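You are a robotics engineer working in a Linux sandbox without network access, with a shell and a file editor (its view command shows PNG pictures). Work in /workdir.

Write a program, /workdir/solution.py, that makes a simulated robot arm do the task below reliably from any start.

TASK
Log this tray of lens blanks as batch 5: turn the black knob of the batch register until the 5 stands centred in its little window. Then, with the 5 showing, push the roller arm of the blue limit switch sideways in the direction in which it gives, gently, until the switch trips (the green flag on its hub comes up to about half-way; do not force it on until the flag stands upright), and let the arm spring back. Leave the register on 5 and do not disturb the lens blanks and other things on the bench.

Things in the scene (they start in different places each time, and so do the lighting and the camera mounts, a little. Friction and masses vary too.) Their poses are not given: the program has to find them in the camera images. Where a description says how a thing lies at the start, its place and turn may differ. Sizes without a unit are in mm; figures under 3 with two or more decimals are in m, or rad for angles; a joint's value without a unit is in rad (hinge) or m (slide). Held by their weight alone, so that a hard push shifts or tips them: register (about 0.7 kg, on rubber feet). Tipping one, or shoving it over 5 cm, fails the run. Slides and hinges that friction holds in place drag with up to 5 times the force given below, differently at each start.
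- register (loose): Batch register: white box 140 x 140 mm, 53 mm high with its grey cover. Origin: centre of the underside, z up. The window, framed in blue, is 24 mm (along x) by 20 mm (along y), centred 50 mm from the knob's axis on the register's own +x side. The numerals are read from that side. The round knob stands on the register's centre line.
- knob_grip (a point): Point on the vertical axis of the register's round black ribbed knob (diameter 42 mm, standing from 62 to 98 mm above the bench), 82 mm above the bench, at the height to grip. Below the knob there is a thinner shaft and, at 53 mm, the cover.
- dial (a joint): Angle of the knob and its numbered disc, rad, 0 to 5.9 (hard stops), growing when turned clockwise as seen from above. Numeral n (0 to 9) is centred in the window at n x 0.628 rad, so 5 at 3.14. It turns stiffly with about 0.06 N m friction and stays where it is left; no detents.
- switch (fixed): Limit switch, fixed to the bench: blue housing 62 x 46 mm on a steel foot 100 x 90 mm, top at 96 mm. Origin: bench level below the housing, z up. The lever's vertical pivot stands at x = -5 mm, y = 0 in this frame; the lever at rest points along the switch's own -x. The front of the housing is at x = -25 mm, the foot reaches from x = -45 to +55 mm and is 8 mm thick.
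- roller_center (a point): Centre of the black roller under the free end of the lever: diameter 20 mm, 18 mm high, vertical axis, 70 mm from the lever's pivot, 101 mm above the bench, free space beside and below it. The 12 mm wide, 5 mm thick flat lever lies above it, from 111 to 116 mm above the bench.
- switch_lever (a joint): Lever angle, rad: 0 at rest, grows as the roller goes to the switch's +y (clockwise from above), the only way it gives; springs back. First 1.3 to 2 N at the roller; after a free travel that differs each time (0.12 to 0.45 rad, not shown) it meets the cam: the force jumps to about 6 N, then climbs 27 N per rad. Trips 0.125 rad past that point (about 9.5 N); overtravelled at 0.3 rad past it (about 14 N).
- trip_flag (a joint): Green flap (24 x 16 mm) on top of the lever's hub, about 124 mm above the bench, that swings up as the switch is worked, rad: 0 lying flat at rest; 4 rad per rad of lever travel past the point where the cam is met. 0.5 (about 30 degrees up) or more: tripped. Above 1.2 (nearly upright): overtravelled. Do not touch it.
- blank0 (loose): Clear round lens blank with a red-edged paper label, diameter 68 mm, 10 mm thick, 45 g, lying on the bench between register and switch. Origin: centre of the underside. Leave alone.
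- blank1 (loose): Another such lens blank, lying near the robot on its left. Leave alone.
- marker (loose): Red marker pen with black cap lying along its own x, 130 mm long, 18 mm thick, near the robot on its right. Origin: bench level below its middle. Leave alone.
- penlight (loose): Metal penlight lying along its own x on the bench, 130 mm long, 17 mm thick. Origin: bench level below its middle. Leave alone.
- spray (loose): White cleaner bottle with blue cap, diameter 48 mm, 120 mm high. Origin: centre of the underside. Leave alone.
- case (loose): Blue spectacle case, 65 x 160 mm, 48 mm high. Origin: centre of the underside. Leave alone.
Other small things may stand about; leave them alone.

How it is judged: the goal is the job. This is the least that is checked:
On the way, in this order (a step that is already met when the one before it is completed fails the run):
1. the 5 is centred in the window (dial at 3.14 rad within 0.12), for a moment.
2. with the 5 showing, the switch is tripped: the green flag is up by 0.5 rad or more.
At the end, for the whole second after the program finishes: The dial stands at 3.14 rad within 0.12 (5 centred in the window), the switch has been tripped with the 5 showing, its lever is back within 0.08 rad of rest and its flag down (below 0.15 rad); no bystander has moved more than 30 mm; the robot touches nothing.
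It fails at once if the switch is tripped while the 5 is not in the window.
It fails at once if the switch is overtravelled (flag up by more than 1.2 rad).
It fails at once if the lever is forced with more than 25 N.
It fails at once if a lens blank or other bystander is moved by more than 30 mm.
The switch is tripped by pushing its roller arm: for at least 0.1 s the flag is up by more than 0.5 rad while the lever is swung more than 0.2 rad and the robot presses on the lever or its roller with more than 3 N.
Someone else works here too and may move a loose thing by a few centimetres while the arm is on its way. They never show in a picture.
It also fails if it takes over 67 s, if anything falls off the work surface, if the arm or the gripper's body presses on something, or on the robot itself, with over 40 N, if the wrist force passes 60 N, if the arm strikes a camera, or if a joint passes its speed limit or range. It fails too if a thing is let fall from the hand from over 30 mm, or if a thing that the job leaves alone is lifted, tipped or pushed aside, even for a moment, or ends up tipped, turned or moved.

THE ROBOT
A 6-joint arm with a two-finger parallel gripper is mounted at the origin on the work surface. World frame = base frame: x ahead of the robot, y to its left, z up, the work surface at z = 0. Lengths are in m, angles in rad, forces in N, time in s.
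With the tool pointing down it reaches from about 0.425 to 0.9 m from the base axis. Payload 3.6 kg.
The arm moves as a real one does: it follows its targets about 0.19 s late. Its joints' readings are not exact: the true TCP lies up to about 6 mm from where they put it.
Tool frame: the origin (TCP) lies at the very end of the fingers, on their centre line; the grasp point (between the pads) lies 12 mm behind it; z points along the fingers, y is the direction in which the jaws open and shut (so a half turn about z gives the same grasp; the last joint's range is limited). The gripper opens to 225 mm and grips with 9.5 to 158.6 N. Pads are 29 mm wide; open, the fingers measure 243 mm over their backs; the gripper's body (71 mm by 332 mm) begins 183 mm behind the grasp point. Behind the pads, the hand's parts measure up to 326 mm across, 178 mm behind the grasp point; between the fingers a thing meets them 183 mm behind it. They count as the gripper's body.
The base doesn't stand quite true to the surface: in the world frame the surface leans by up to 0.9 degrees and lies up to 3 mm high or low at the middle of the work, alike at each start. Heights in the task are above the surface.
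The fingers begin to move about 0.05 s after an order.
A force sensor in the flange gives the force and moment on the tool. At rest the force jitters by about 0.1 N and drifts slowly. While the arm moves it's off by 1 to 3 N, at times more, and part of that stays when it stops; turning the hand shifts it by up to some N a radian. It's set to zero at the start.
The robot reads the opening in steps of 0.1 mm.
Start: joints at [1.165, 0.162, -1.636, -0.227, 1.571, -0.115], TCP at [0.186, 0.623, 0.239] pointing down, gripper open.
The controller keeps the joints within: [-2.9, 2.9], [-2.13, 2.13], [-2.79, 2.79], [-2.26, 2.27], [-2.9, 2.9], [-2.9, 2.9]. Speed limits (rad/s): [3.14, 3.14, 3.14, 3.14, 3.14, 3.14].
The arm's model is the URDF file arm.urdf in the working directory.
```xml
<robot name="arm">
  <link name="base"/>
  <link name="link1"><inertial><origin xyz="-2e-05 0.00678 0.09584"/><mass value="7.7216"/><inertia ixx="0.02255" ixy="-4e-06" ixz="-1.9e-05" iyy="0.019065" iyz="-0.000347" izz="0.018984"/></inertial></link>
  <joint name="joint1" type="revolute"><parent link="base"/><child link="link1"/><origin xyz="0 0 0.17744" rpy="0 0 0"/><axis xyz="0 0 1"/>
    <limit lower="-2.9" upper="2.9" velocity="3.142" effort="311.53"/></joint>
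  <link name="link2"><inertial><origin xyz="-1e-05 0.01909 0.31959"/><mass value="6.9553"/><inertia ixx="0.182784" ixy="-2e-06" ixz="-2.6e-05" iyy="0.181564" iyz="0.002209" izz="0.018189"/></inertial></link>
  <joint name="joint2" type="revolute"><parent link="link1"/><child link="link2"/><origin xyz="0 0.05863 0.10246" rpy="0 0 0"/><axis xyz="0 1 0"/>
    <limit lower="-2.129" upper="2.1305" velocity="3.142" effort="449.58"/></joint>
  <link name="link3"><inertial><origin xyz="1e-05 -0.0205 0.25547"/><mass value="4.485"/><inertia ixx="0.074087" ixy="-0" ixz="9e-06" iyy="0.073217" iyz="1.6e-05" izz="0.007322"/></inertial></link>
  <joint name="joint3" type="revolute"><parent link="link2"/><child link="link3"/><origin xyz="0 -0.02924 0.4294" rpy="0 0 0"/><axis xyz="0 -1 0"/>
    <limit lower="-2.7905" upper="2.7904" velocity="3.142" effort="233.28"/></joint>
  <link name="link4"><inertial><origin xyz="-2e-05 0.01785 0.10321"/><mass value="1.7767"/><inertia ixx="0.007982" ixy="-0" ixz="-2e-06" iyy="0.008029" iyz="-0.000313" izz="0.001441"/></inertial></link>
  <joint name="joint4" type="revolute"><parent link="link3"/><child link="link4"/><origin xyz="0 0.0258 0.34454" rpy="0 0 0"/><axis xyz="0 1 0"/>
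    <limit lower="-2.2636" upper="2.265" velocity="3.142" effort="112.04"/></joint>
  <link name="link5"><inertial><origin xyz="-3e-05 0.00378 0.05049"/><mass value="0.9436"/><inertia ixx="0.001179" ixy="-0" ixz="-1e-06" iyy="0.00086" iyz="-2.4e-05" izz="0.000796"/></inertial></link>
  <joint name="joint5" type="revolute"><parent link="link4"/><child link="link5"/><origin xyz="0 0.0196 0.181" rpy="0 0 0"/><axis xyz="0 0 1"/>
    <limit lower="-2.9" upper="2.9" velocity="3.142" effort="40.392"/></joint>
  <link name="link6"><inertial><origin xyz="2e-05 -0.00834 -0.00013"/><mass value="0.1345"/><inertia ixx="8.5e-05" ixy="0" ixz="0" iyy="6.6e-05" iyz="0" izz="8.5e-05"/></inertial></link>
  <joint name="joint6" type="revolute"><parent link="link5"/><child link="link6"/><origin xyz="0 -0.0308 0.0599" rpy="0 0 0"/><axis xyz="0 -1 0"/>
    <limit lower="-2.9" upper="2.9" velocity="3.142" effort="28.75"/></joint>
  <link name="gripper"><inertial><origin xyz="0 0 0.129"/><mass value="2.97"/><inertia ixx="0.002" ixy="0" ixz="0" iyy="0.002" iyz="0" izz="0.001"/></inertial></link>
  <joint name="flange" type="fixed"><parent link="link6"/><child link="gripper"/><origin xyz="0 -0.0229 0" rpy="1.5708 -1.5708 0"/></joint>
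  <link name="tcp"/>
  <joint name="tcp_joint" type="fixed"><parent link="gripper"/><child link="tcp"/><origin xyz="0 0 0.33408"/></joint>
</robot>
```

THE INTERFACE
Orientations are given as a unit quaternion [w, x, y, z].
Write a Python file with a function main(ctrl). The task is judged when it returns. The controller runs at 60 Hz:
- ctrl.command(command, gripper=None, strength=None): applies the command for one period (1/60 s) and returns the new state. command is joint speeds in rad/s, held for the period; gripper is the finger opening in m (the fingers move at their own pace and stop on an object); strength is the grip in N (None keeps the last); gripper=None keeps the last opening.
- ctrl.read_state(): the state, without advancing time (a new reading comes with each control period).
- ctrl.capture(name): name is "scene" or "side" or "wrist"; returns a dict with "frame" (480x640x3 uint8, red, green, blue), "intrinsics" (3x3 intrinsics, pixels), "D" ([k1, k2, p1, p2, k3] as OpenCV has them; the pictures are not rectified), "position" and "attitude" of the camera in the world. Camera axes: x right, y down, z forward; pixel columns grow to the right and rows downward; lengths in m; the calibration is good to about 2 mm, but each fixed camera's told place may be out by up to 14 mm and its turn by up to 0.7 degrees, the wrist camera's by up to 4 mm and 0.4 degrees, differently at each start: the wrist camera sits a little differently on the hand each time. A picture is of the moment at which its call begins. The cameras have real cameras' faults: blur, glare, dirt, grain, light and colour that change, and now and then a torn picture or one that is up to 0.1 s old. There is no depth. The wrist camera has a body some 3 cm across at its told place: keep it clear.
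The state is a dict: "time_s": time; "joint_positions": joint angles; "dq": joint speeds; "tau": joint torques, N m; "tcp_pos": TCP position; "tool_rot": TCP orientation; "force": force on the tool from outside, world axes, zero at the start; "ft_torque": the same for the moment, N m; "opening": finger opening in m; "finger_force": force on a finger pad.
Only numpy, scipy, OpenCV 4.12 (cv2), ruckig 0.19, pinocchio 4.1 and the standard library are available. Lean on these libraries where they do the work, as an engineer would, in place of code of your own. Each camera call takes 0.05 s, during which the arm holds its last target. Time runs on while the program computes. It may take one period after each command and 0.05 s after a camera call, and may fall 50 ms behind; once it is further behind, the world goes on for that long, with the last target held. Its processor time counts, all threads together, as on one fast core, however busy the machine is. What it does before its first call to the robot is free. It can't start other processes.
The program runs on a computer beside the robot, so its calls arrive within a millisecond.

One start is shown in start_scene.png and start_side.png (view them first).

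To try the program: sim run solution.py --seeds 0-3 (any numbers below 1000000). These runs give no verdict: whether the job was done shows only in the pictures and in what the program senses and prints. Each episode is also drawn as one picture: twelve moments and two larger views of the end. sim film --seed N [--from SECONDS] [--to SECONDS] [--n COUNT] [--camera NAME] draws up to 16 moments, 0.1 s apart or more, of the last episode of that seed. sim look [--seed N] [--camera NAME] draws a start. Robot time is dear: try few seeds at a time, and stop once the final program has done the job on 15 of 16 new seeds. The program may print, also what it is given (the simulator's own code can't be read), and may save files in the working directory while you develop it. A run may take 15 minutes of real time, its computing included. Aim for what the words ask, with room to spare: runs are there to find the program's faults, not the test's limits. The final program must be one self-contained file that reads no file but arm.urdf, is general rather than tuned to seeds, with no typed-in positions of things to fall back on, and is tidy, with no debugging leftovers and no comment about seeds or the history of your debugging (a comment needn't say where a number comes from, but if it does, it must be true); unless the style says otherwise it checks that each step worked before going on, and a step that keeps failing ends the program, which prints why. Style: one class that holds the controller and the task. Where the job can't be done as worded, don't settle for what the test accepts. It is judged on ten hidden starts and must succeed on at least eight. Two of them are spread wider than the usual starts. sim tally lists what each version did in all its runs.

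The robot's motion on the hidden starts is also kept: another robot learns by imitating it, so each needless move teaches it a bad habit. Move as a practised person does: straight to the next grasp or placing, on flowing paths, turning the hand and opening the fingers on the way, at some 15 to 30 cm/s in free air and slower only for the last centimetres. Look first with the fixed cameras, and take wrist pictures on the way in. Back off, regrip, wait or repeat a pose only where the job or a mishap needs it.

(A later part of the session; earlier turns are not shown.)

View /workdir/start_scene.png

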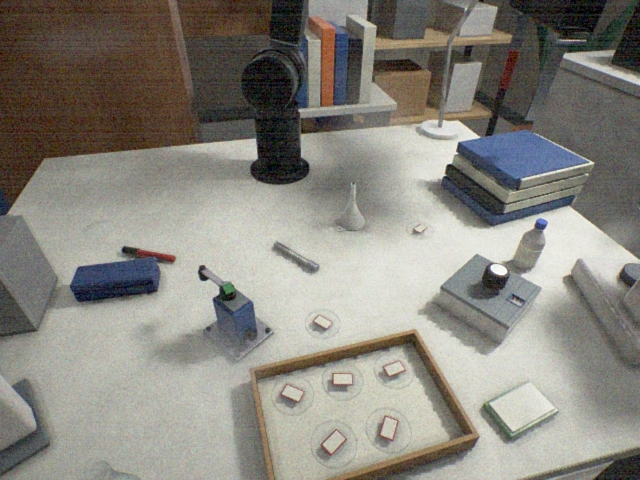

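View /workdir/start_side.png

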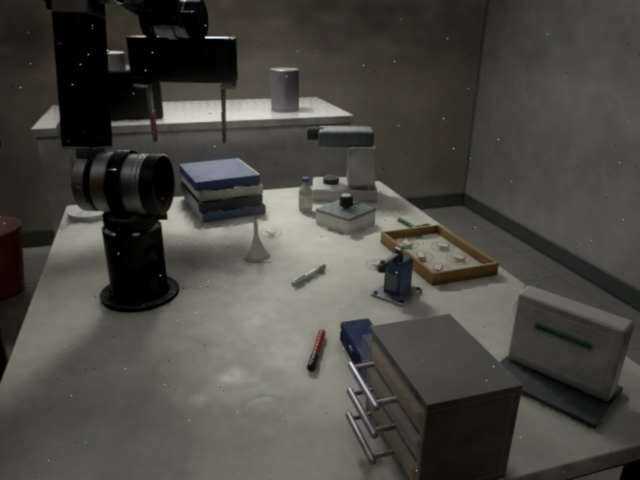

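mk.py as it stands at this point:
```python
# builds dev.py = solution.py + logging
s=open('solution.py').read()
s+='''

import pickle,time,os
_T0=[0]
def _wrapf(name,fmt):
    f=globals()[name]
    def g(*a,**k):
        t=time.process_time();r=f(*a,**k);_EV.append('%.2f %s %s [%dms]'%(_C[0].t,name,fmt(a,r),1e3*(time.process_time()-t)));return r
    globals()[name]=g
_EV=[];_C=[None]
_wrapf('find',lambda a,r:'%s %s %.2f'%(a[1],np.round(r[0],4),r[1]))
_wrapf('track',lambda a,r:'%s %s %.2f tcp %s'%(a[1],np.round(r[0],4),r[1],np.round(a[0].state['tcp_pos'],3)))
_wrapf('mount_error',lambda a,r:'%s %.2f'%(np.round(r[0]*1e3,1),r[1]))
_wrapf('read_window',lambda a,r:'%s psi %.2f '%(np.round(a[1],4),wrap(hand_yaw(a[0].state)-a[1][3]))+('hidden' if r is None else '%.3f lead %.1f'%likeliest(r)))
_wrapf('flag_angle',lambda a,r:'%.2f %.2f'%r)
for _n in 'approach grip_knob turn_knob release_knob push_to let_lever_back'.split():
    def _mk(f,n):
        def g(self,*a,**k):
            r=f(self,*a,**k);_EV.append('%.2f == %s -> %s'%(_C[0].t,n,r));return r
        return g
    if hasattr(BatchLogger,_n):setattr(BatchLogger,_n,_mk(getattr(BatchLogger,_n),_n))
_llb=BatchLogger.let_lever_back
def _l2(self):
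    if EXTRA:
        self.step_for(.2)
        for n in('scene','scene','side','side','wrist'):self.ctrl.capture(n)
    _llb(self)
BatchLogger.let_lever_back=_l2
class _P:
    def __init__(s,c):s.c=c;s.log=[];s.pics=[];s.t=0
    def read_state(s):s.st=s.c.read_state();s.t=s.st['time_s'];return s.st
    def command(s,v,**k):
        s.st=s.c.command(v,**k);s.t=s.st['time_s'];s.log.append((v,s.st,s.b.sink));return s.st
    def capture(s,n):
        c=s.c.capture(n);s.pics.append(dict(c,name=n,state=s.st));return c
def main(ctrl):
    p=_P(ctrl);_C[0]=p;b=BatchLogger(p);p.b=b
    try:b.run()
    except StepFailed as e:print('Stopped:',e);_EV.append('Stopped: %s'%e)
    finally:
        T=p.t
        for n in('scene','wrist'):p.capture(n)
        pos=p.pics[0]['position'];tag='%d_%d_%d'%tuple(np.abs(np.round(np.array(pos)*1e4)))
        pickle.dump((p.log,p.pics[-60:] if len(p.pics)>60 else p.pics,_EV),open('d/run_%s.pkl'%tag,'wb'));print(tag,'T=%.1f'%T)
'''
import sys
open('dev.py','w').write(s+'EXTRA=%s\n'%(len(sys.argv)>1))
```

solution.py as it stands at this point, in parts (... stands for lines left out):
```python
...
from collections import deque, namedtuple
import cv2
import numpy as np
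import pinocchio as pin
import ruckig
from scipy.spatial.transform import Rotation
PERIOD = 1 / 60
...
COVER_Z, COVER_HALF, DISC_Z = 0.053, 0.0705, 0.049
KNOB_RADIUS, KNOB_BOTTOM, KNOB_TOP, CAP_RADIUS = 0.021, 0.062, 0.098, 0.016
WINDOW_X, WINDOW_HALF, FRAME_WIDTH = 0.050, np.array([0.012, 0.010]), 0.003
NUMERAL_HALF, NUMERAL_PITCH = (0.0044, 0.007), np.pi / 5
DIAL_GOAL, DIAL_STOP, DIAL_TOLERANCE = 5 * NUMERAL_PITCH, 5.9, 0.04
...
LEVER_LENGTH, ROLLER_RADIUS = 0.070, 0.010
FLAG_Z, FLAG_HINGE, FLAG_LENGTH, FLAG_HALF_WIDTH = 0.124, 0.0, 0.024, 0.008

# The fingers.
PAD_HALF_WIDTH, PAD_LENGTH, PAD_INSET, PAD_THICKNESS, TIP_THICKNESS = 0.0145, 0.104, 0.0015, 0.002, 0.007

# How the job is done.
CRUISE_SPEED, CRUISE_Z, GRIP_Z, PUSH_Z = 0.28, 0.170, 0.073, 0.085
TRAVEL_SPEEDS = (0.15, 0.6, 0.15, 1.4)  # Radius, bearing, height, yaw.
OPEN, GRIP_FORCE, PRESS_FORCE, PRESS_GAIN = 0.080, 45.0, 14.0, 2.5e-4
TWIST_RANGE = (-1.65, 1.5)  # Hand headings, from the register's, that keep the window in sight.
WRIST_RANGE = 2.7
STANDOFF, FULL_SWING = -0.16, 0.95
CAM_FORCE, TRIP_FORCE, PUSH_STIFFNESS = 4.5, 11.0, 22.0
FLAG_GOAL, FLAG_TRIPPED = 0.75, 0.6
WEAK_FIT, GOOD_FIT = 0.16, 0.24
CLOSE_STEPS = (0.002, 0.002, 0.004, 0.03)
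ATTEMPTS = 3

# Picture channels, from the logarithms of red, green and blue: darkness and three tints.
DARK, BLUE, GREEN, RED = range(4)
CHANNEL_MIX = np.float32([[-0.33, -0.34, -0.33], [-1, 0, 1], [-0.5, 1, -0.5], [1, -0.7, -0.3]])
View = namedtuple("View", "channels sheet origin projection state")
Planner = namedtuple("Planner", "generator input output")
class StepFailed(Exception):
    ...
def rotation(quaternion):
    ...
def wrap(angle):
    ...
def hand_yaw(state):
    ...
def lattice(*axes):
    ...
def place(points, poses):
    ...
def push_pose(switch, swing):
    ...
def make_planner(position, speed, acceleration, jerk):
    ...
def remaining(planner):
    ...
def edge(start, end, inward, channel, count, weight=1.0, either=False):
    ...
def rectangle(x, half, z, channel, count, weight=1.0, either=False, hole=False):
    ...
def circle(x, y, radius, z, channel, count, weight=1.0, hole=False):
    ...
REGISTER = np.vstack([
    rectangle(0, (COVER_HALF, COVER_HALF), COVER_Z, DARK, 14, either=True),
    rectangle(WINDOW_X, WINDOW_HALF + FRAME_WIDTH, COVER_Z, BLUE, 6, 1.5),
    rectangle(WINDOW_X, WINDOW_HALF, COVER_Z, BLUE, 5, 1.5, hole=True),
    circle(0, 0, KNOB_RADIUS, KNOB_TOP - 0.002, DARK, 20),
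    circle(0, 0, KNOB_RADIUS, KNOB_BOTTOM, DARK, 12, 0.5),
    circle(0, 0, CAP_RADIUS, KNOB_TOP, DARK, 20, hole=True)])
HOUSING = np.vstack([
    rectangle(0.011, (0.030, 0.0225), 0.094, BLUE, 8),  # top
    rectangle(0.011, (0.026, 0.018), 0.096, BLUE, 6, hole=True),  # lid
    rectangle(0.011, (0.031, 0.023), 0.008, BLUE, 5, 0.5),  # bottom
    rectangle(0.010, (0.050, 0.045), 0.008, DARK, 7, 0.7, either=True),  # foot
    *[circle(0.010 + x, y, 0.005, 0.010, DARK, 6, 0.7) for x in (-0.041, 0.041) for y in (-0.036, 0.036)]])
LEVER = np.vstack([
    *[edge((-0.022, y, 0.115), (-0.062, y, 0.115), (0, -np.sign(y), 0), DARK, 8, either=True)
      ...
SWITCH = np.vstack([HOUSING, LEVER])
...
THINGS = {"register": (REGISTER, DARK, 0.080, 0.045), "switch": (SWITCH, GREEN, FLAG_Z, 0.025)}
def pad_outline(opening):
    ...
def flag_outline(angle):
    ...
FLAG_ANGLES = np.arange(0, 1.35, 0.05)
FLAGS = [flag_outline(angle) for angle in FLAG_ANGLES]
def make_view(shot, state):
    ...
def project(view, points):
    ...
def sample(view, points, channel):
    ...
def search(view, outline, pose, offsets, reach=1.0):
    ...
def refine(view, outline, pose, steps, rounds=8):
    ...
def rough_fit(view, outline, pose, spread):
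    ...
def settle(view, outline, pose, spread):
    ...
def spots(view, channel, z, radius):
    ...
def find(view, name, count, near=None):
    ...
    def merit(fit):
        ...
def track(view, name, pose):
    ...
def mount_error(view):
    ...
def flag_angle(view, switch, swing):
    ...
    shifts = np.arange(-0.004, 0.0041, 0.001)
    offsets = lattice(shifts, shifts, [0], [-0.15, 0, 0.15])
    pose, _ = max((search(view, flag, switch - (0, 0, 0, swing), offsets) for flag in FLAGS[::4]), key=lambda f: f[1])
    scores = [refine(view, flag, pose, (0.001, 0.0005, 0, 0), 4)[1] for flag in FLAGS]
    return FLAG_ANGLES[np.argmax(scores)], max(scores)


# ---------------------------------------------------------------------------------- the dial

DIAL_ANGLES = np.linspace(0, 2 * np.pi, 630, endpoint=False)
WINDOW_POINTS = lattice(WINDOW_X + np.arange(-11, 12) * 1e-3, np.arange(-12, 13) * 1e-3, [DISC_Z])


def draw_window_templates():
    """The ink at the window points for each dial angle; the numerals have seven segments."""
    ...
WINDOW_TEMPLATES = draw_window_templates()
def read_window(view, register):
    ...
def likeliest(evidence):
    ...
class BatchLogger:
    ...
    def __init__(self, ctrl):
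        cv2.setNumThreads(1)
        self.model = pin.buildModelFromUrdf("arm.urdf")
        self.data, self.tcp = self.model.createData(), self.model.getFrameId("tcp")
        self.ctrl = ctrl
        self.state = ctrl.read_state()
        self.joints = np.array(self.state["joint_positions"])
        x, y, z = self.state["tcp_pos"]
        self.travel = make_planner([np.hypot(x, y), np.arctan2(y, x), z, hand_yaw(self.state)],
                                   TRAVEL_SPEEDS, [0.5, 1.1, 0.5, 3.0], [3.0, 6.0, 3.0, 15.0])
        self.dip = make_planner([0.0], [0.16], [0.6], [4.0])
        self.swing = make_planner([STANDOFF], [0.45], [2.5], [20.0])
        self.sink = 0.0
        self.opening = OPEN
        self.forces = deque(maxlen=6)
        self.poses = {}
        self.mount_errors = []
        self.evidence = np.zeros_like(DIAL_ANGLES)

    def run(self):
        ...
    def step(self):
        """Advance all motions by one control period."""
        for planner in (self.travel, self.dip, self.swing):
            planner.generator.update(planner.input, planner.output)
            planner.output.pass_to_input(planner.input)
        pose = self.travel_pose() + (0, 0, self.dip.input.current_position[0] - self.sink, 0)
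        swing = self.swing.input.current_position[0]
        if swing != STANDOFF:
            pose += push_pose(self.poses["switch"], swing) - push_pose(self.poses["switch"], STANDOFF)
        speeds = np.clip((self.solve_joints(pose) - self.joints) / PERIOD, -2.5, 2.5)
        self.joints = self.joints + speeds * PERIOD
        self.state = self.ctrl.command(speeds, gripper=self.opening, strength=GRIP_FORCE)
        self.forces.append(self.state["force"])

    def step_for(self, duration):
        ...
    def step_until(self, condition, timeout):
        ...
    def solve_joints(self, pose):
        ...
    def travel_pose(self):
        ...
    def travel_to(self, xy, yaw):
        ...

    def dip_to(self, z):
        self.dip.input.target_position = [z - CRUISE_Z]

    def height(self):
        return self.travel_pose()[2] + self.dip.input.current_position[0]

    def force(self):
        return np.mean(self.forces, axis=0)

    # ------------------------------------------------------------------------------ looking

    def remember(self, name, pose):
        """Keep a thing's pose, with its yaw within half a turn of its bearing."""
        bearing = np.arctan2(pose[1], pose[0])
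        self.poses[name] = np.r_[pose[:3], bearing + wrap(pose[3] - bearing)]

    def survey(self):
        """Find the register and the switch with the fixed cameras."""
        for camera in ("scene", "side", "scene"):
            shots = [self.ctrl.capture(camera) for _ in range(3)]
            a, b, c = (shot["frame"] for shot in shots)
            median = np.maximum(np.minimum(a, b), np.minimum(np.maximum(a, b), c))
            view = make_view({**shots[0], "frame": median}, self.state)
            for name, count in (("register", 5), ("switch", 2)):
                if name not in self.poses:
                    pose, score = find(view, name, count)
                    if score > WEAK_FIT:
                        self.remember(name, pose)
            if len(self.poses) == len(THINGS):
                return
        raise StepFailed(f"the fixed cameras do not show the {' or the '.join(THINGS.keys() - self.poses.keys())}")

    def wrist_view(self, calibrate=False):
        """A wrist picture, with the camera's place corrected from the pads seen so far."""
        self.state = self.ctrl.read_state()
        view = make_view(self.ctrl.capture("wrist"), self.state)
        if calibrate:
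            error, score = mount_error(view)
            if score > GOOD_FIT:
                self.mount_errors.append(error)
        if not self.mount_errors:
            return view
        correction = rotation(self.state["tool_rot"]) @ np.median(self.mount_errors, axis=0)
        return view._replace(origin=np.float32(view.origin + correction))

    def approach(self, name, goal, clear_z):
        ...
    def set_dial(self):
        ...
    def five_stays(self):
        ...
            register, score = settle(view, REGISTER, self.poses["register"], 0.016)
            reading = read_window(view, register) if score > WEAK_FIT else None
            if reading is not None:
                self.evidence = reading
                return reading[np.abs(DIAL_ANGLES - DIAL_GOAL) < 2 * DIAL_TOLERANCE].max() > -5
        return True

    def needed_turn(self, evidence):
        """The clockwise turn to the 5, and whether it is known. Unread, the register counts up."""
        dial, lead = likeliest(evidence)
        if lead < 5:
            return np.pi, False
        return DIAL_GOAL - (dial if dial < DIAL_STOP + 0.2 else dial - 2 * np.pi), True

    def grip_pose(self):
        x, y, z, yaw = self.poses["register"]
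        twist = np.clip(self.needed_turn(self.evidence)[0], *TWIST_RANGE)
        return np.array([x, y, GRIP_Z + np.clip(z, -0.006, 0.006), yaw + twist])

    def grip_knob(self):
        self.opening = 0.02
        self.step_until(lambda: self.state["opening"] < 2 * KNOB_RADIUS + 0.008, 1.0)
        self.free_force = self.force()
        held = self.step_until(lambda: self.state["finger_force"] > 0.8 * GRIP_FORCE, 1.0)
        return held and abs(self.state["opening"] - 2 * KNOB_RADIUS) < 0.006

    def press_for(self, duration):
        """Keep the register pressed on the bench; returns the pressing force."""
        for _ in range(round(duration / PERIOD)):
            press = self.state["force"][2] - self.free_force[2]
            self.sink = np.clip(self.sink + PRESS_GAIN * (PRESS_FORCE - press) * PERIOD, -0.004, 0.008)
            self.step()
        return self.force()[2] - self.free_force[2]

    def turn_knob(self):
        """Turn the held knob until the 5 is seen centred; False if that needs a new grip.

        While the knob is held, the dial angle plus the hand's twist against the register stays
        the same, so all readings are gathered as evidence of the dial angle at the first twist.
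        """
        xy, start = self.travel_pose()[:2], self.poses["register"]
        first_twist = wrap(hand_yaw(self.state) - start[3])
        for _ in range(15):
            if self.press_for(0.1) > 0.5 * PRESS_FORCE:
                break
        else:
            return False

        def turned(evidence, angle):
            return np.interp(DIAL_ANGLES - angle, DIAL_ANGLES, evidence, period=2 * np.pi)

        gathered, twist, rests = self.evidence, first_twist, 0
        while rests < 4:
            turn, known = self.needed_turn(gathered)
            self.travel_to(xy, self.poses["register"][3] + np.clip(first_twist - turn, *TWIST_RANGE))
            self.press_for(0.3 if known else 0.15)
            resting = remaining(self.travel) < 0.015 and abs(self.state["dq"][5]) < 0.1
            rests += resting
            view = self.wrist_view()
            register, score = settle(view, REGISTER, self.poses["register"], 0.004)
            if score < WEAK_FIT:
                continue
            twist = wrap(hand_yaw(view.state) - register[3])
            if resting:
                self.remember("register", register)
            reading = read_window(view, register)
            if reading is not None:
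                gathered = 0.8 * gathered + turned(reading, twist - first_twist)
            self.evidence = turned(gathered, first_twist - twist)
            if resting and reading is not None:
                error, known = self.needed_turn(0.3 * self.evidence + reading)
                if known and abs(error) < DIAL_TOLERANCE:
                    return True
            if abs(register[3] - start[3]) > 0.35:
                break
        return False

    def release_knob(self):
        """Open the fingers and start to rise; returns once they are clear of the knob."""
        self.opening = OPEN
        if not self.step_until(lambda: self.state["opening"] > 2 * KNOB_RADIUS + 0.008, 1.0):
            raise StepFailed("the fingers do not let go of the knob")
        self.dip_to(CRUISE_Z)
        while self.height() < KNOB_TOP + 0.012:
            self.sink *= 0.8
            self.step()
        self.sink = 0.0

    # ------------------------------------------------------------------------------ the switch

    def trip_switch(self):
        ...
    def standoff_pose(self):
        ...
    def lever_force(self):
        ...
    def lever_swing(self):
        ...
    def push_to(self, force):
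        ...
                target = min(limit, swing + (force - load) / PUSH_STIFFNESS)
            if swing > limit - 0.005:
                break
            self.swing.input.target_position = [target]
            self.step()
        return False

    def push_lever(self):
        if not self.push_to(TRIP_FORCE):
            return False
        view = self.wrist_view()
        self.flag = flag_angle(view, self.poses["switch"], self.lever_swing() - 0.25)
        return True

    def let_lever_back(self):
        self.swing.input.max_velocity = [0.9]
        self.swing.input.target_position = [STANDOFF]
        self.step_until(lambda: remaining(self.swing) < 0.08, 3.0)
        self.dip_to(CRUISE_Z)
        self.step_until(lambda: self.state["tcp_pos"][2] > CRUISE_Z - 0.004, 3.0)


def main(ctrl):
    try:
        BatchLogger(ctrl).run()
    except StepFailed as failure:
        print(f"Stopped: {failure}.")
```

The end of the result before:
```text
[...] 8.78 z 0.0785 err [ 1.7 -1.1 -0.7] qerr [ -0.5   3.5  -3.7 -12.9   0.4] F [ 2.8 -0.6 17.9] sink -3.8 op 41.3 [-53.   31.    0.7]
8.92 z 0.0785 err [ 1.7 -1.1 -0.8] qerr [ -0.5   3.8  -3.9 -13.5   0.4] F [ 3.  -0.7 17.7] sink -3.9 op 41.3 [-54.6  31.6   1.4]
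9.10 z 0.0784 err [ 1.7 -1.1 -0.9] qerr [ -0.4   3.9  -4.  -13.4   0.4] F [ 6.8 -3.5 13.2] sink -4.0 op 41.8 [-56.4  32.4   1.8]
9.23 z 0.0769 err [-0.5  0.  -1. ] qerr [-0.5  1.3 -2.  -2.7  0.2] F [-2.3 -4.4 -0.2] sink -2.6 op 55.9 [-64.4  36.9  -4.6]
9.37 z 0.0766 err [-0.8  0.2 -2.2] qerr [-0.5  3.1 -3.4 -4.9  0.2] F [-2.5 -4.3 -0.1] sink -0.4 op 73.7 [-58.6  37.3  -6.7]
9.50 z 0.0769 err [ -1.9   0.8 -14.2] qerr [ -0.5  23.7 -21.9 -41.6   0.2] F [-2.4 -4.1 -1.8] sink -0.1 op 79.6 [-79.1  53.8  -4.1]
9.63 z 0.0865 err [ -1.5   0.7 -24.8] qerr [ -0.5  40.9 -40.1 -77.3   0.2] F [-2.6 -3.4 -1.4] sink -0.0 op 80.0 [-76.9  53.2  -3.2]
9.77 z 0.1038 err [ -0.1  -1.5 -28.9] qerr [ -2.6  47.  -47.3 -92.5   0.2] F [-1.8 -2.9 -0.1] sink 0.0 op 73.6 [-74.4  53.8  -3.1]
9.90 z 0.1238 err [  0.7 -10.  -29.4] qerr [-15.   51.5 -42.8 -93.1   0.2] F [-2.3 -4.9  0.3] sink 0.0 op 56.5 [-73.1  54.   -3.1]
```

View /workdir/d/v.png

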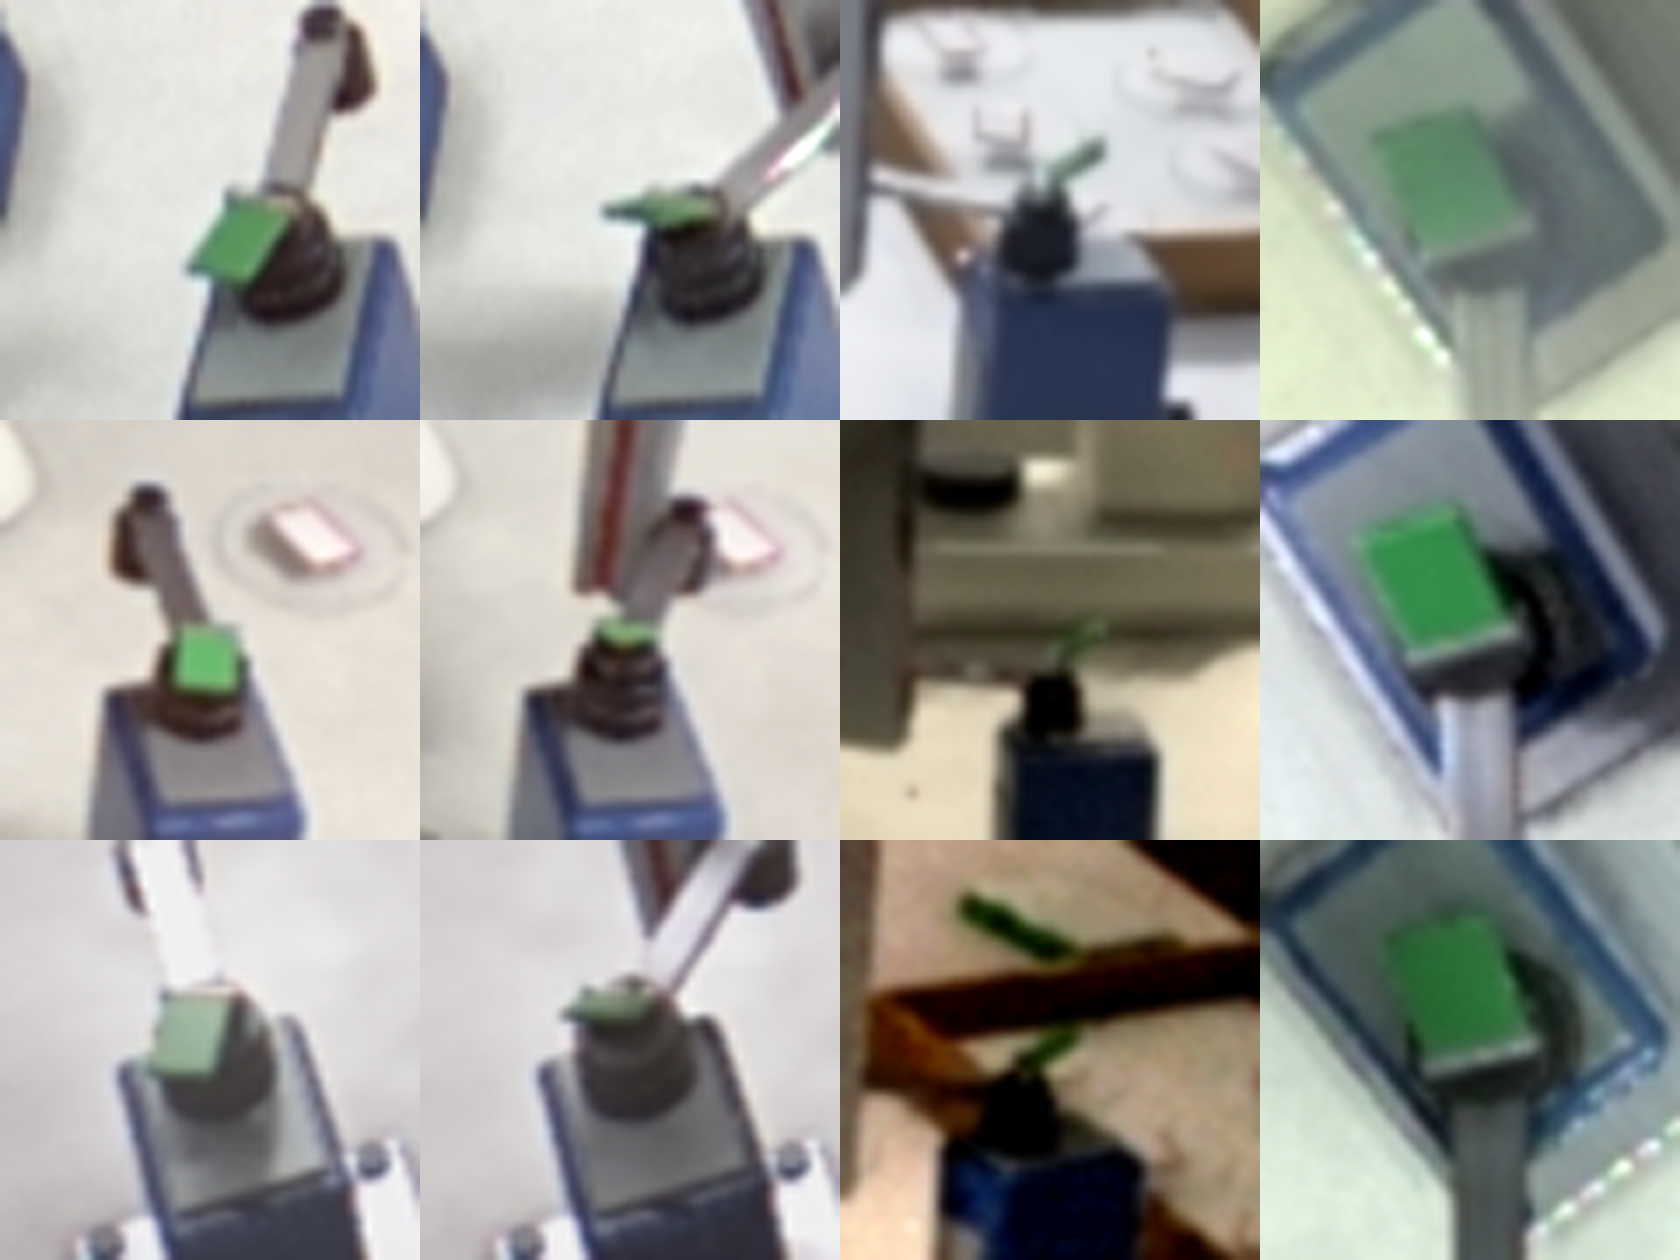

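```bash
cd /workdir; python3 - <<'E'
s=open('solution.py').read()
def rep(a,b):
    global s
    assert s.count(a)==1,a
    s=s.replace(a,b)
rep("OPEN, GRIP_FORCE, PRESS_FORCE, PRESS_GAIN = 0.080, 45.0, 14.0, 2.5e-4","OPEN, GRIP_FORCE = 0.080, 45.0\nPRESS_RANGE, PRESS_GAIN = (11.0, 20.0), 4e-4")
rep("STANDOFF, FULL_SWING = -0.16,","STANDOFF, FULL_SWING = -0.21,")
rep("FLAG_GOAL, FLAG_TRIPPED = 0.75, 0.6","FLAG_TRIPPED, LEVER_AT_REST = 0.5, 0.08")
rep("CAM_FORCE, TRIP_FORCE, PUSH_STIFFNESS = 4.5, 11.0, 22.0","CAM_FORCE, TRIP_FORCES, PUSH_STIFFNESS = 4.5, (11.0, 12.0), 22.0")
rep("WEAK_FIT, GOOD_FIT = 0.16, 0.24","FAINT_FIT, WEAK_FIT, GOOD_FIT = 0.13, 0.16, 0.24")
a=s.index("    def survey(self)");b=s.index("    def wrist_view")
s=s[:a]+'''    def survey(self):
        """Find the register and the switch; the side camera helps if the scene camera is unsure."""
        scores = dict.fromkeys(THINGS, FAINT_FIT)
        for camera in ("scene", "side", "scene"):
            shots = [self.ctrl.capture(camera) for _ in range(3)]
            a, b, c = (shot["frame"] for shot in shots)
            median = np.maximum(np.minimum(a, b), np.minimum(np.maximum(a, b), c))
            view = make_view({**shots[0], "frame": median}, self.state)
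            for name, count in (("register", 5), ("switch", 2)):
                if scores[name] < WEAK_FIT:
                    pose, score = find(view, name, count)
                    if score > scores[name]:
                        scores[name] = score
                        self.remember(name, pose)
            if min(scores.values()) >= WEAK_FIT:
                return
        for name in THINGS:
            if name not in self.poses:
                raise StepFailed(f"the fixed cameras do not show the {name}")

'''+s[b:]
a=s.index("    def needed_turn");b=s.index("    def grip_pose")
s=s[:a]+'''    def needed_turn(self, evidence):
        """The clockwise turn to the 5, and whether it is known.

        A register counts up, so that is the way to try while the window shows a gap, and turning
        back takes a clearer reading.
        """
        dial, lead = likeliest(evidence)
        turn = DIAL_GOAL - (dial if dial < DIAL_STOP + 0.2 else dial - 2 * np.pi)
        if lead < (4 if turn > -NUMERAL_PITCH / 2 else 9):
            return np.pi, False
        return turn, True

'''+s[b:]
a=s.index("    def grip_knob");b=s.index("    def release_knob")
s=s[:a]+'''    def grip_knob(self):
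        """Grip as the arm settles its last millimetres, which presses the register down."""
        self.step_until(lambda: remaining(self.dip) < 0.0005, 1.0)
        self.opening = KNOB_RADIUS
        self.step_until(lambda: self.state["opening"] < 2 * KNOB_RADIUS + 0.008, 1.0)
        self.free_force = np.mean(self.vertical_forces)
        held = self.step_until(lambda: self.state["finger_force"] > 0.8 * GRIP_FORCE, 1.0)
        return (held and abs(self.state["opening"] - 2 * KNOB_RADIUS) < 0.006
                and self.press_until(lambda: self.press() > 0.6 * PRESS_RANGE[0], 2.0))

    def press(self):
        return np.mean(self.vertical_forces) - self.free_force

    def press_until(self, condition, timeout):
        """Like step_until, while keeping the register pressed on the bench."""
        for _ in range(round(timeout / PERIOD)):
            shortfall = np.clip(self.press(), *PRESS_RANGE) - self.press()
            self.sink = np.clip(self.sink + PRESS_GAIN * shortfall * PERIOD, -0.006, 0.008)
            self.step()
            if condition():
                return True
        return False

    def turn_knob(self):
        """Turn the held knob until the 5 is seen centred; False if that needs a new grip.

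        While the knob is held, the dial angle plus the hand's twist against the register stays
        the same, so all readings are gathered as evidence of the dial angle at the first twist.
        """
        def turned(evidence, angle):
            return np.interp(DIAL_ANGLES - angle, DIAL_ANGLES, evidence, period=2 * np.pi)

        def at_rest():
            return remaining(self.travel) < 0.001 and abs(self.state["dq"][5]) < 0.1

        xy, start = self.travel_pose()[:2], self.poses["register"]
        first_twist = wrap(hand_yaw(self.state) - start[3])
        gathered, rests, deadline = self.evidence, 0, self.state["time_s"] + 9
        while rests < 5 and self.state["time_s"] < deadline:
            turn, known = self.needed_turn(gathered)
            self.travel_to(xy, self.poses["register"][3] + np.clip(first_twist - turn, *TWIST_RANGE))
            last_yaw, stride = hand_yaw(self.state), 0.5 if known else 0.2
            self.press_until(lambda: at_rest() or abs(wrap(hand_yaw(self.state) - last_yaw)) > stride, 2.0)
            resting = at_rest()
            rests += resting
            view = self.wrist_view()
            register, score = settle(view, REGISTER, self.poses["register"], 0.004)
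            if score < WEAK_FIT:
                continue
            if resting:
                self.remember("register", register)
            progress = wrap(hand_yaw(view.state) - register[3]) - first_twist
            reading = read_window(view, register)
            if reading is not None:
                gathered = 0.8 * gathered + turned(reading, progress)
            self.evidence = turned(gathered, -progress)
            if resting:
                error, known = self.needed_turn(self.evidence if reading is None else 0.4 * self.evidence + reading)
                if known and abs(error) < DIAL_TOLERANCE:
                    return True
            if abs(wrap(register[3] - start[3])) > 0.25:
                self.remember("register", register)
                break
        self.travel_to(xy, self.travel_pose()[3])
        return False

'''+s[b:]
rep("""        self.forces.append(self.state["force"])""","""        self.vertical_forces.append(self.state["force"][2])""")
rep("self.forces = deque(maxlen=6)","self.vertical_forces = deque(maxlen=4)\n        self.free_force = 0.0")
rep("""    def force(self):
        return np.mean(self.forces, axis=0)

""","")
a=s.index("    def push_lever");b=s.index("def main")
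s=s[:a]+'''    def push_lever(self):
        """Push until the flag is half-way up. If the picture is unclear, the force has to do."""
        for force in TRIP_FORCES:
            if not self.push_to(force):
                return False
            angle, score = flag_angle(self.wrist_view(), self.poses["switch"], self.lever_swing() - 0.25)
            if angle > FLAG_TRIPPED or score < GOOD_FIT:
                return True
        return False

    def let_lever_back(self):
        """Give way along the arc, lift off and see that the lever is at rest."""
        self.swing.input.max_velocity = [0.9]
        self.swing.input.target_position = [STANDOFF]
        self.step_until(lambda: remaining(self.swing) < 0.12, 3.0)
        self.dip_to(CRUISE_Z)
        self.step_until(lambda: self.state["tcp_pos"][2] > CRUISE_Z - 0.006, 3.0)
        for _ in range(ATTEMPTS):
            if abs(lever_angle(self.wrist_view(), self.poses["switch"])) < LEVER_AT_REST:
                return
        raise StepFailed("the lever is not seen back at rest")


'''+s[b:]
rep("""# ---------------------------------------------------------------------------------- the dial
""","""def lever_angle(view, switch):
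    housing, _ = settle(view, HOUSING, switch, 0.004)
    lever, _ = search(view, LEVER, housing, lattice([0], [0], [0], np.arange(-0.8, 0.1, 0.01)))
    return housing[3] - lever[3]


# ---------------------------------------------------------------------------------- the dial
""")
open('solution.py','w').write(s)
s=open('mk.py').read()
s=s.replace("_wrapf('flag_angle'","_wrapf('lever_angle',lambda a,r:'%.2f'%r)\n_wrapf('flag_angle'")
open('mk.py','w').write(s)
E
for s in $(seq 20 39); do f=$(sim look --seed $s --camera side | awk '{print $2}'); mv $f d/look/d$s.png; done
cat > t7.py <<'E'
from solution import *
import pickle,glob
def nominal(n):
    c0,c1=[pickle.load(open(f,'rb'))[n][0] for f in sorted(glob.glob('d/cap*'))[:2]]
    c=dict(c0);c['position']=(c0['position']+c1['position'])/2;c['attitude']=(c0['attitude']+c1['attitude'])/2;return c
cs,cd=nominal('scene'),nominal('side')
for s in range(20,80):
    out='%d'%s
    for c,k in((cs,'s'),(cd,'d')):
        im=cv2.imread(f'd/look/{k}{s}.png')
        if im is None:continue
        v=make_view({**c,'frame':im[...,::-1].copy()},None)
        for n,cnt in(('register',5),('switch',2)):
            p,sc=find(v,n,cnt);out+=' | %5.2f %5.2f %5.2f s%.2f'%(p[0],p[1],wrap(p[3]),sc)
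    print(out)
E
OMP_NUM_THREADS=1 python3 t7.py
```

```text
20 |  0.54 -0.36 -0.34 s0.27 |  0.63  0.14  0.41 s0.31 |  0.53 -0.39 -0.40 s0.20 |  0.65  0.10  0.43 s0.33
21 |  0.43  0.25  0.25 s0.27 |  0.66 -0.20 -0.25 s0.33 |  0.66 -0.21 -0.71 s0.18 |  0.62 -0.28 -0.32 s0.27
22 |  0.56 -0.25  0.18 s0.31 |  0.53  0.24  0.67 s0.32 |  0.53 -0.35  0.21 s0.26 |  0.49  0.12  0.73 s0.24
23 |  0.68  0.19 -0.77 s0.39 |  0.58 -0.20 -0.50 s0.34 |  0.63 -0.15 -0.54 s0.16 |  0.59 -0.22 -0.39 s0.35
24 |  0.50 -0.10  0.35 s0.38 |  0.50  0.15 -0.79 s0.35 |  0.60  0.59  0.54 s0.17 |  0.50  0.17 -0.79 s0.33
25 |  0.45  0.06  0.02 s0.30 |  0.48 -0.30  0.11 s0.31 |  0.42  0.03  0.12 s0.21 |  0.47 -0.37  0.02 s0.27
26 |  0.58  0.15  0.06 s0.36 |  0.61 -0.21 -0.46 s0.26 |  0.57 -0.23 -0.58 s0.12 |  0.56 -0.28 -0.28 s0.30
27 |  0.53 -0.24 -0.77 s0.34 |  0.68  0.28 -0.18 s0.28 |  0.51 -0.30 -0.66 s0.23 |  0.64  0.23 -0.07 s0.23
28 |  0.62  0.36  0.17 s0.33 |  0.66 -0.13  0.59 s0.33 |  0.74  0.02 -0.39 s0.13 |  0.62 -0.16  0.64 s0.26
29 |  0.55  0.20 -0.48 s0.28 |  0.48 -0.31 -0.75 s0.21 |  0.59 -0.51 -0.70 s0.10 |  0.45 -0.38 -0.74 s0.20
30 |  0.54  0.10  0.05 s0.36 |  0.59 -0.18 -0.66 s0.31 |  0.54 -0.18 -0.61 s0.19 |  0.54 -0.24 -0.67 s0.31
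31 |  0.49 -0.26  0.06 s0.23 |  0.55  0.11 -0.30 s0.34 |  0.45 -0.33  0.20 s0.14 |  0.55  0.05 -0.19 s0.20
32 |  0.56 -0.04  0.03 s0.43 |  0.60  0.19  0.50 s0.31 |  0.57 -0.13 -0.05 s0.22 |  0.61  0.09  0.64 s0.23
33 |  0.66 -0.28 -0.09 s0.29 |  0.61  0.21  0.01 s0.27 |  0.65 -0.32 -0.13 s0.24 |  0.62  0.20 -0.04 s0.21
34 |  0.46  0.24  0.22 s0.29 |  0.53 -0.26  0.62 s0.26 |  0.76  0.06 -0.03 s0.16 |  0.54 -0.27  0.61 s0.29
35 |  0.51  0.33 -0.23 s0.30 |  0.55 -0.24 -0.61 s0.24 |  0.48 -0.21 -1.00 s0.15 |  0.50 -0.29 -0.68 s0.25
36 |  0.54  0.18  0.00 s0.34 |  0.59 -0.16  0.29 s0.39 |  0.54 -0.21  0.68 s0.18 |  0.54 -0.23  0.46 s0.28
37 |  0.57 -0.16  0.31 s0.33 |  0.52  0.29 -0.26 s0.23 |  0.55 -0.21  0.30 s0.26 |  0.50  0.27 -0.31 s0.28
38 |  0.62  0.09 -0.33 s0.37 |  0.51 -0.31 -0.42 s0.23 |  0.32 -0.53 -0.35 s0.15 |  0.49 -0.36 -0.42 s0.25
39 |  0.52 -0.06  0.24 s0.34 |  0.53  0.24 -0.33 s0.30 |  0.48 -0.13  0.23 s0.26 |  0.49  0.16 -0.27 s0.26
40 |  0.59 -0.24 -0.88 s0.40 |  0.57  0.20 -0.53 s0.29
41 |  0.62  0.31  0.73 s0.36 |  0.62 -0.21  0.18 s0.45
42 |  0.48  0.09  0.18 s0.30 |  0.47 -0.10  0.03 s0.38
43 |  0.57  0.18  0.07 s0.25 |  0.61 -0.16  0.08 s0.35 |  0.59 -0.19  0.15 s0.16 |  0.58 -0.23  0.20 s0.30
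44 |  0.53  0.22  0.34 s0.25 |  0.52 -0.10 -0.21 s0.35
45 |  0.50  0.24  0.84 s0.28 |  0.62 -0.09  0.38 s0.29
46 |  0.54  0.19 -0.18 s0.36 |  0.58 -0.26  0.18 s0.40
47 |  0.48  0.30 -0.15 s0.30 |  0.53 -0.13  0.43 s0.29
48 |  0.49  0.20  0.48 s0.33 |  0.46 -0.17 -0.07 s0.34
49 |  0.47  0.33  0.04 s0.32 |  0.58 -0.15  0.51 s0.30
50 |  0.71  0.16  0.10 s0.41 |  0.53 -0.11  0.05 s0.39
51 |  0.49 -0.15  0.13 s0.34 |  0.49  0.21  0.04 s0.33
52 |  0.57 -0.17 -0.52 s0.35 |  0.58  0.18 -0.86 s0.32
53 |  0.60 -0.16  0.58 s0.37 |  0.52  0.29  0.59 s0.33
54 |  0.50 -0.14  0.60 s0.25 |  0.43  0.17 -0.34 s0.27
55 |  0.54 -0.24 -0.36 s0.34 |  0.53  0.16  0.41 s0.29
56 |  0.57  0.09 -0.23 s0.21 |  0.52 -0.23 -0.26 s0.22 |  0.54  0.01 -0.29 s0.22 |  0.48 -0.29 -0.26 s0.28
57 |  0.63  0.26 -0.05 s0.27 |  0.46 -0.27  0.11 s0.35
58 |  0.66 -0.15  0.05 s0.31 |  0.47  0.38  0.24 s0.34
59 |  0.46 -0.29 -0.45 s0.32 |  0.59  0.30  0.52 s0.35
60 |  0.63 -0.23  0.35 s0.31 |  0.54  0.03 -0.08 s0.34
61 |  0.51 -0.08  0.62 s0.36 |  0.50  0.36  0.31 s0.31
62 |  0.50 -0.23 -0.68 s0.33 |  0.60  0.31  0.32 s0.35
63 |  0.54 -0.30 -0.49 s0.38 |  0.49  0.28  0.16 s0.34
64 |  0.54 -0.26 -0.41 s0.34 |  0.57  0.18  0.26 s0.28
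65 |  0.49 -0.25 -0.10 s0.34 |  0.40  0.26 -0.26 s0.29
66 |  0.60 -0.28 -0.32 s0.39 |  0.50  0.13  0.04 s0.30
67 |  0.58 -0.13  0.17 s0.34 |  0.51  0.15 -0.44 s0.28
68 |  0.59  0.32  0.03 s0.34 |  0.55 -0.27 -0.13 s0.28
69 |  0.51  0.17  0.52 s0.31 |  0.55 -0.18  0.09 s0.35
70 |  0.59  0.29  0.76 s0.34 |  0.53 -0.24 -0.84 s0.32
71 |  0.58  0.15 -0.44 s0.38 |  0.65 -0.24  0.08 s0.38
72 |  0.53 -0.22 -0.29 s0.39 |  0.66  0.22 -0.71 s0.35
73 |  0.54 -0.13  0.24 s0.37 |  0.52  0.14 -0.33 s0.25
74 |  0.48 -0.08 -0.05 s0.34 |  0.57  0.29  0.72 s0.37
75 |  0.52  0.06 -0.22 s0.32 |  0.52 -0.17  0.81 s0.27
76 |  0.58  0.30  0.29 s0.33 |  0.56 -0.15  0.91 s0.28
77 |  0.55 -0.12  0.23 s0.33 |  0.49  0.20 -0.70 s0.27
78 |  0.48 -0.22  0.05 s0.30 |  0.65  0.19 -0.26 s0.34
79 |  0.64 -0.25 -0.69 s0.40 |  0.59  0.16 -0.40 s0.37
[ WARN:0@26.671] global loadsave.cpp:275 findDecoder imread_('d/look/d40.png'): can't open/read file: check file path/integrity
[ WARN:0@27.239] global loadsave.cpp:275 findDecoder imread_('d/look/d41.png'): can't open/read file: check file path/integrity
[ WARN:0@27.882] global loadsave.cpp:275 findDecoder imread_('d/look/d42.png'): can't open/read file: check file path/integrity
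[ WARN:0@29.719] global loadsave.cpp:275 findDecoder imread_('d/look/d44.png'): can't open/read file: check file path/integrity
[ WARN:0@30.336] global loadsave.cpp:275 findDecoder imread_('d/look/d45.png'): can't open/read file: check file path/integrity
[ WARN:0@30.954] global loadsave.cpp:275 findDecoder imread_('d/look/d46.png'): can't open/read file: check file path/integrity
[ WARN:0@31.627] global loadsave.cpp:275 findDecoder imread_('d/look/d47.png'): can't open/read file: check file path/integrity
[ WARN:0@32.302] global loadsave.cpp:275 findDecoder imread_('d/look/d48.png'): can't open/read file: check file path/integrity
[ WARN:0@32.864] global loadsave.cpp:275 findDecoder imread_('d/look/d49.png'): can't open/read file: check file path/integrity
[ WARN:0@33.487] global loadsave.cpp:275 findDecoder imread_('d/look/d50.png'): can't open/read file: check file path/integrity
[ WARN:0@34.085] global loadsave.cpp:275 findDecoder imread_('d/look/d51.png'): can't open/read file: check file path/integrity
[ WARN:0@34.686] global loadsave.cpp:275 findDecoder imread_('d/look/d52.png'): can't open/read file: check file path/integrity
[ WARN:0@35.296] global loadsave.cpp:275 findDecoder imread_('d/look/d53.png'): can't open/read file: check file path/integrity
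[ WARN:0@35.930] global loadsave.cpp:275 findDecoder imread_('d/look/d54.png'): can't open/read file: check file path/integrity
[ WARN:0@36.585] global loadsave.cpp:275 findDecoder imread_('d/look/d55.png'): can't open/read file: check file path/integrity
[ WARN:0@38.650] global loadsave.cpp:275 findDecoder imread_('d/look/d57.png'): can't open/read file: check file path/integrity
[ WARN:0@39.329] global loadsave.cpp:275 findDecoder imread_('d/look/d58.png'): can't open/read file: check file path/integrity
[ WARN:0@40.015] global loadsave.cpp:275 findDecoder imread_('d/look/d59.png'): can't open/read file: check file path/integrity
[ WARN:0@40.586] global loadsave.cpp:275 findDecoder imread_('d/look/d60.png'): can't open/read file: check file path/integrity
[ WARN:0@41.144] global loadsave.cpp:275 findDecoder imread_('d/look/d61.png'): can't open/read file: check file path/integrity
[ WARN:0@41.775] global loadsave.cpp:275 findDecoder imread_('d/look/d62.png'): can't open/read file: check file path/integrity
[ WARN:0@42.351] global loadsave.cpp:275 findDecoder imread_('d/look/d63.png'): can't open/read file: check file path/integrity
[ WARN:0@42.926] global loadsave.cpp:275 findDecoder imread_('d/look/d64.png'): can't open/read file: check file path/integrity
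[ WARN:0@43.472] global loadsave.cpp:275 findDecoder imread_('d/look/d65.png'): can't open/read file: check file path/integrity
[ WARN:0@43.986] global loadsave.cpp:275 findDecoder imread_('d/look/d66.png'): can't open/read file: check file path/integrity
[ WARN:0@44.607] global loadsave.cpp:275 findDecoder imread_('d/look/d67.png'): can't open/read file: check file path/integrity
[ WARN:0@45.234] global loadsave.cpp:275 findDecoder imread_('d/look/d68.png'): can't open/read file: check file path/integrity
[ WARN:0@45.860] global loadsave.cpp:275 findDecoder imread_('d/look/d69.png'): can't open/read file: check file path/integrity
[ WARN:0@46.482] global loadsave.cpp:275 findDecoder imread_('d/look/d70.png'): can't open/read file: check file path/integrity
[ WARN:0@47.064] global loadsave.cpp:275 findDecoder imread_('d/look/d71.png'): can't open/read file: check file path/integrity
[ WARN:0@47.570] global loadsave.cpp:275 findDecoder imread_('d/look/d72.png'): can't open/read file: check file path/integrity
[ WARN:0@48.192] global loadsave.cpp:275 findDecoder imread_('d/look/d73.png'): can't open/read file: check file path/integrity
[ WARN:0@48.773] global loadsave.cpp:275 findDecoder imread_('d/look/d74.png'): can't open/read file: check file path/integrity
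[ WARN:0@49.450] global loadsave.cpp:275 findDecoder imread_('d/look/d75.png'): can't open/read file: check file path/integrity
[ WARN:0@50.118] global loadsave.cpp:275 findDecoder imread_('d/look/d76.png'): can't open/read file: check file path/integrity
[ WARN:0@50.780] global loadsave.cpp:275 findDecoder imread_('d/look/d77.png'): can't open/read file: check file path/integrity
[ WARN:0@51.425] global loadsave.cpp:275 findDecoder imread_('d/look/d78.png'): can't open/read file: check file path/integrity
[ WARN:0@52.071] global loadsave.cpp:275 findDecoder imread_('d/look/d79.png'): can't open/read file: check file path/integrity
```

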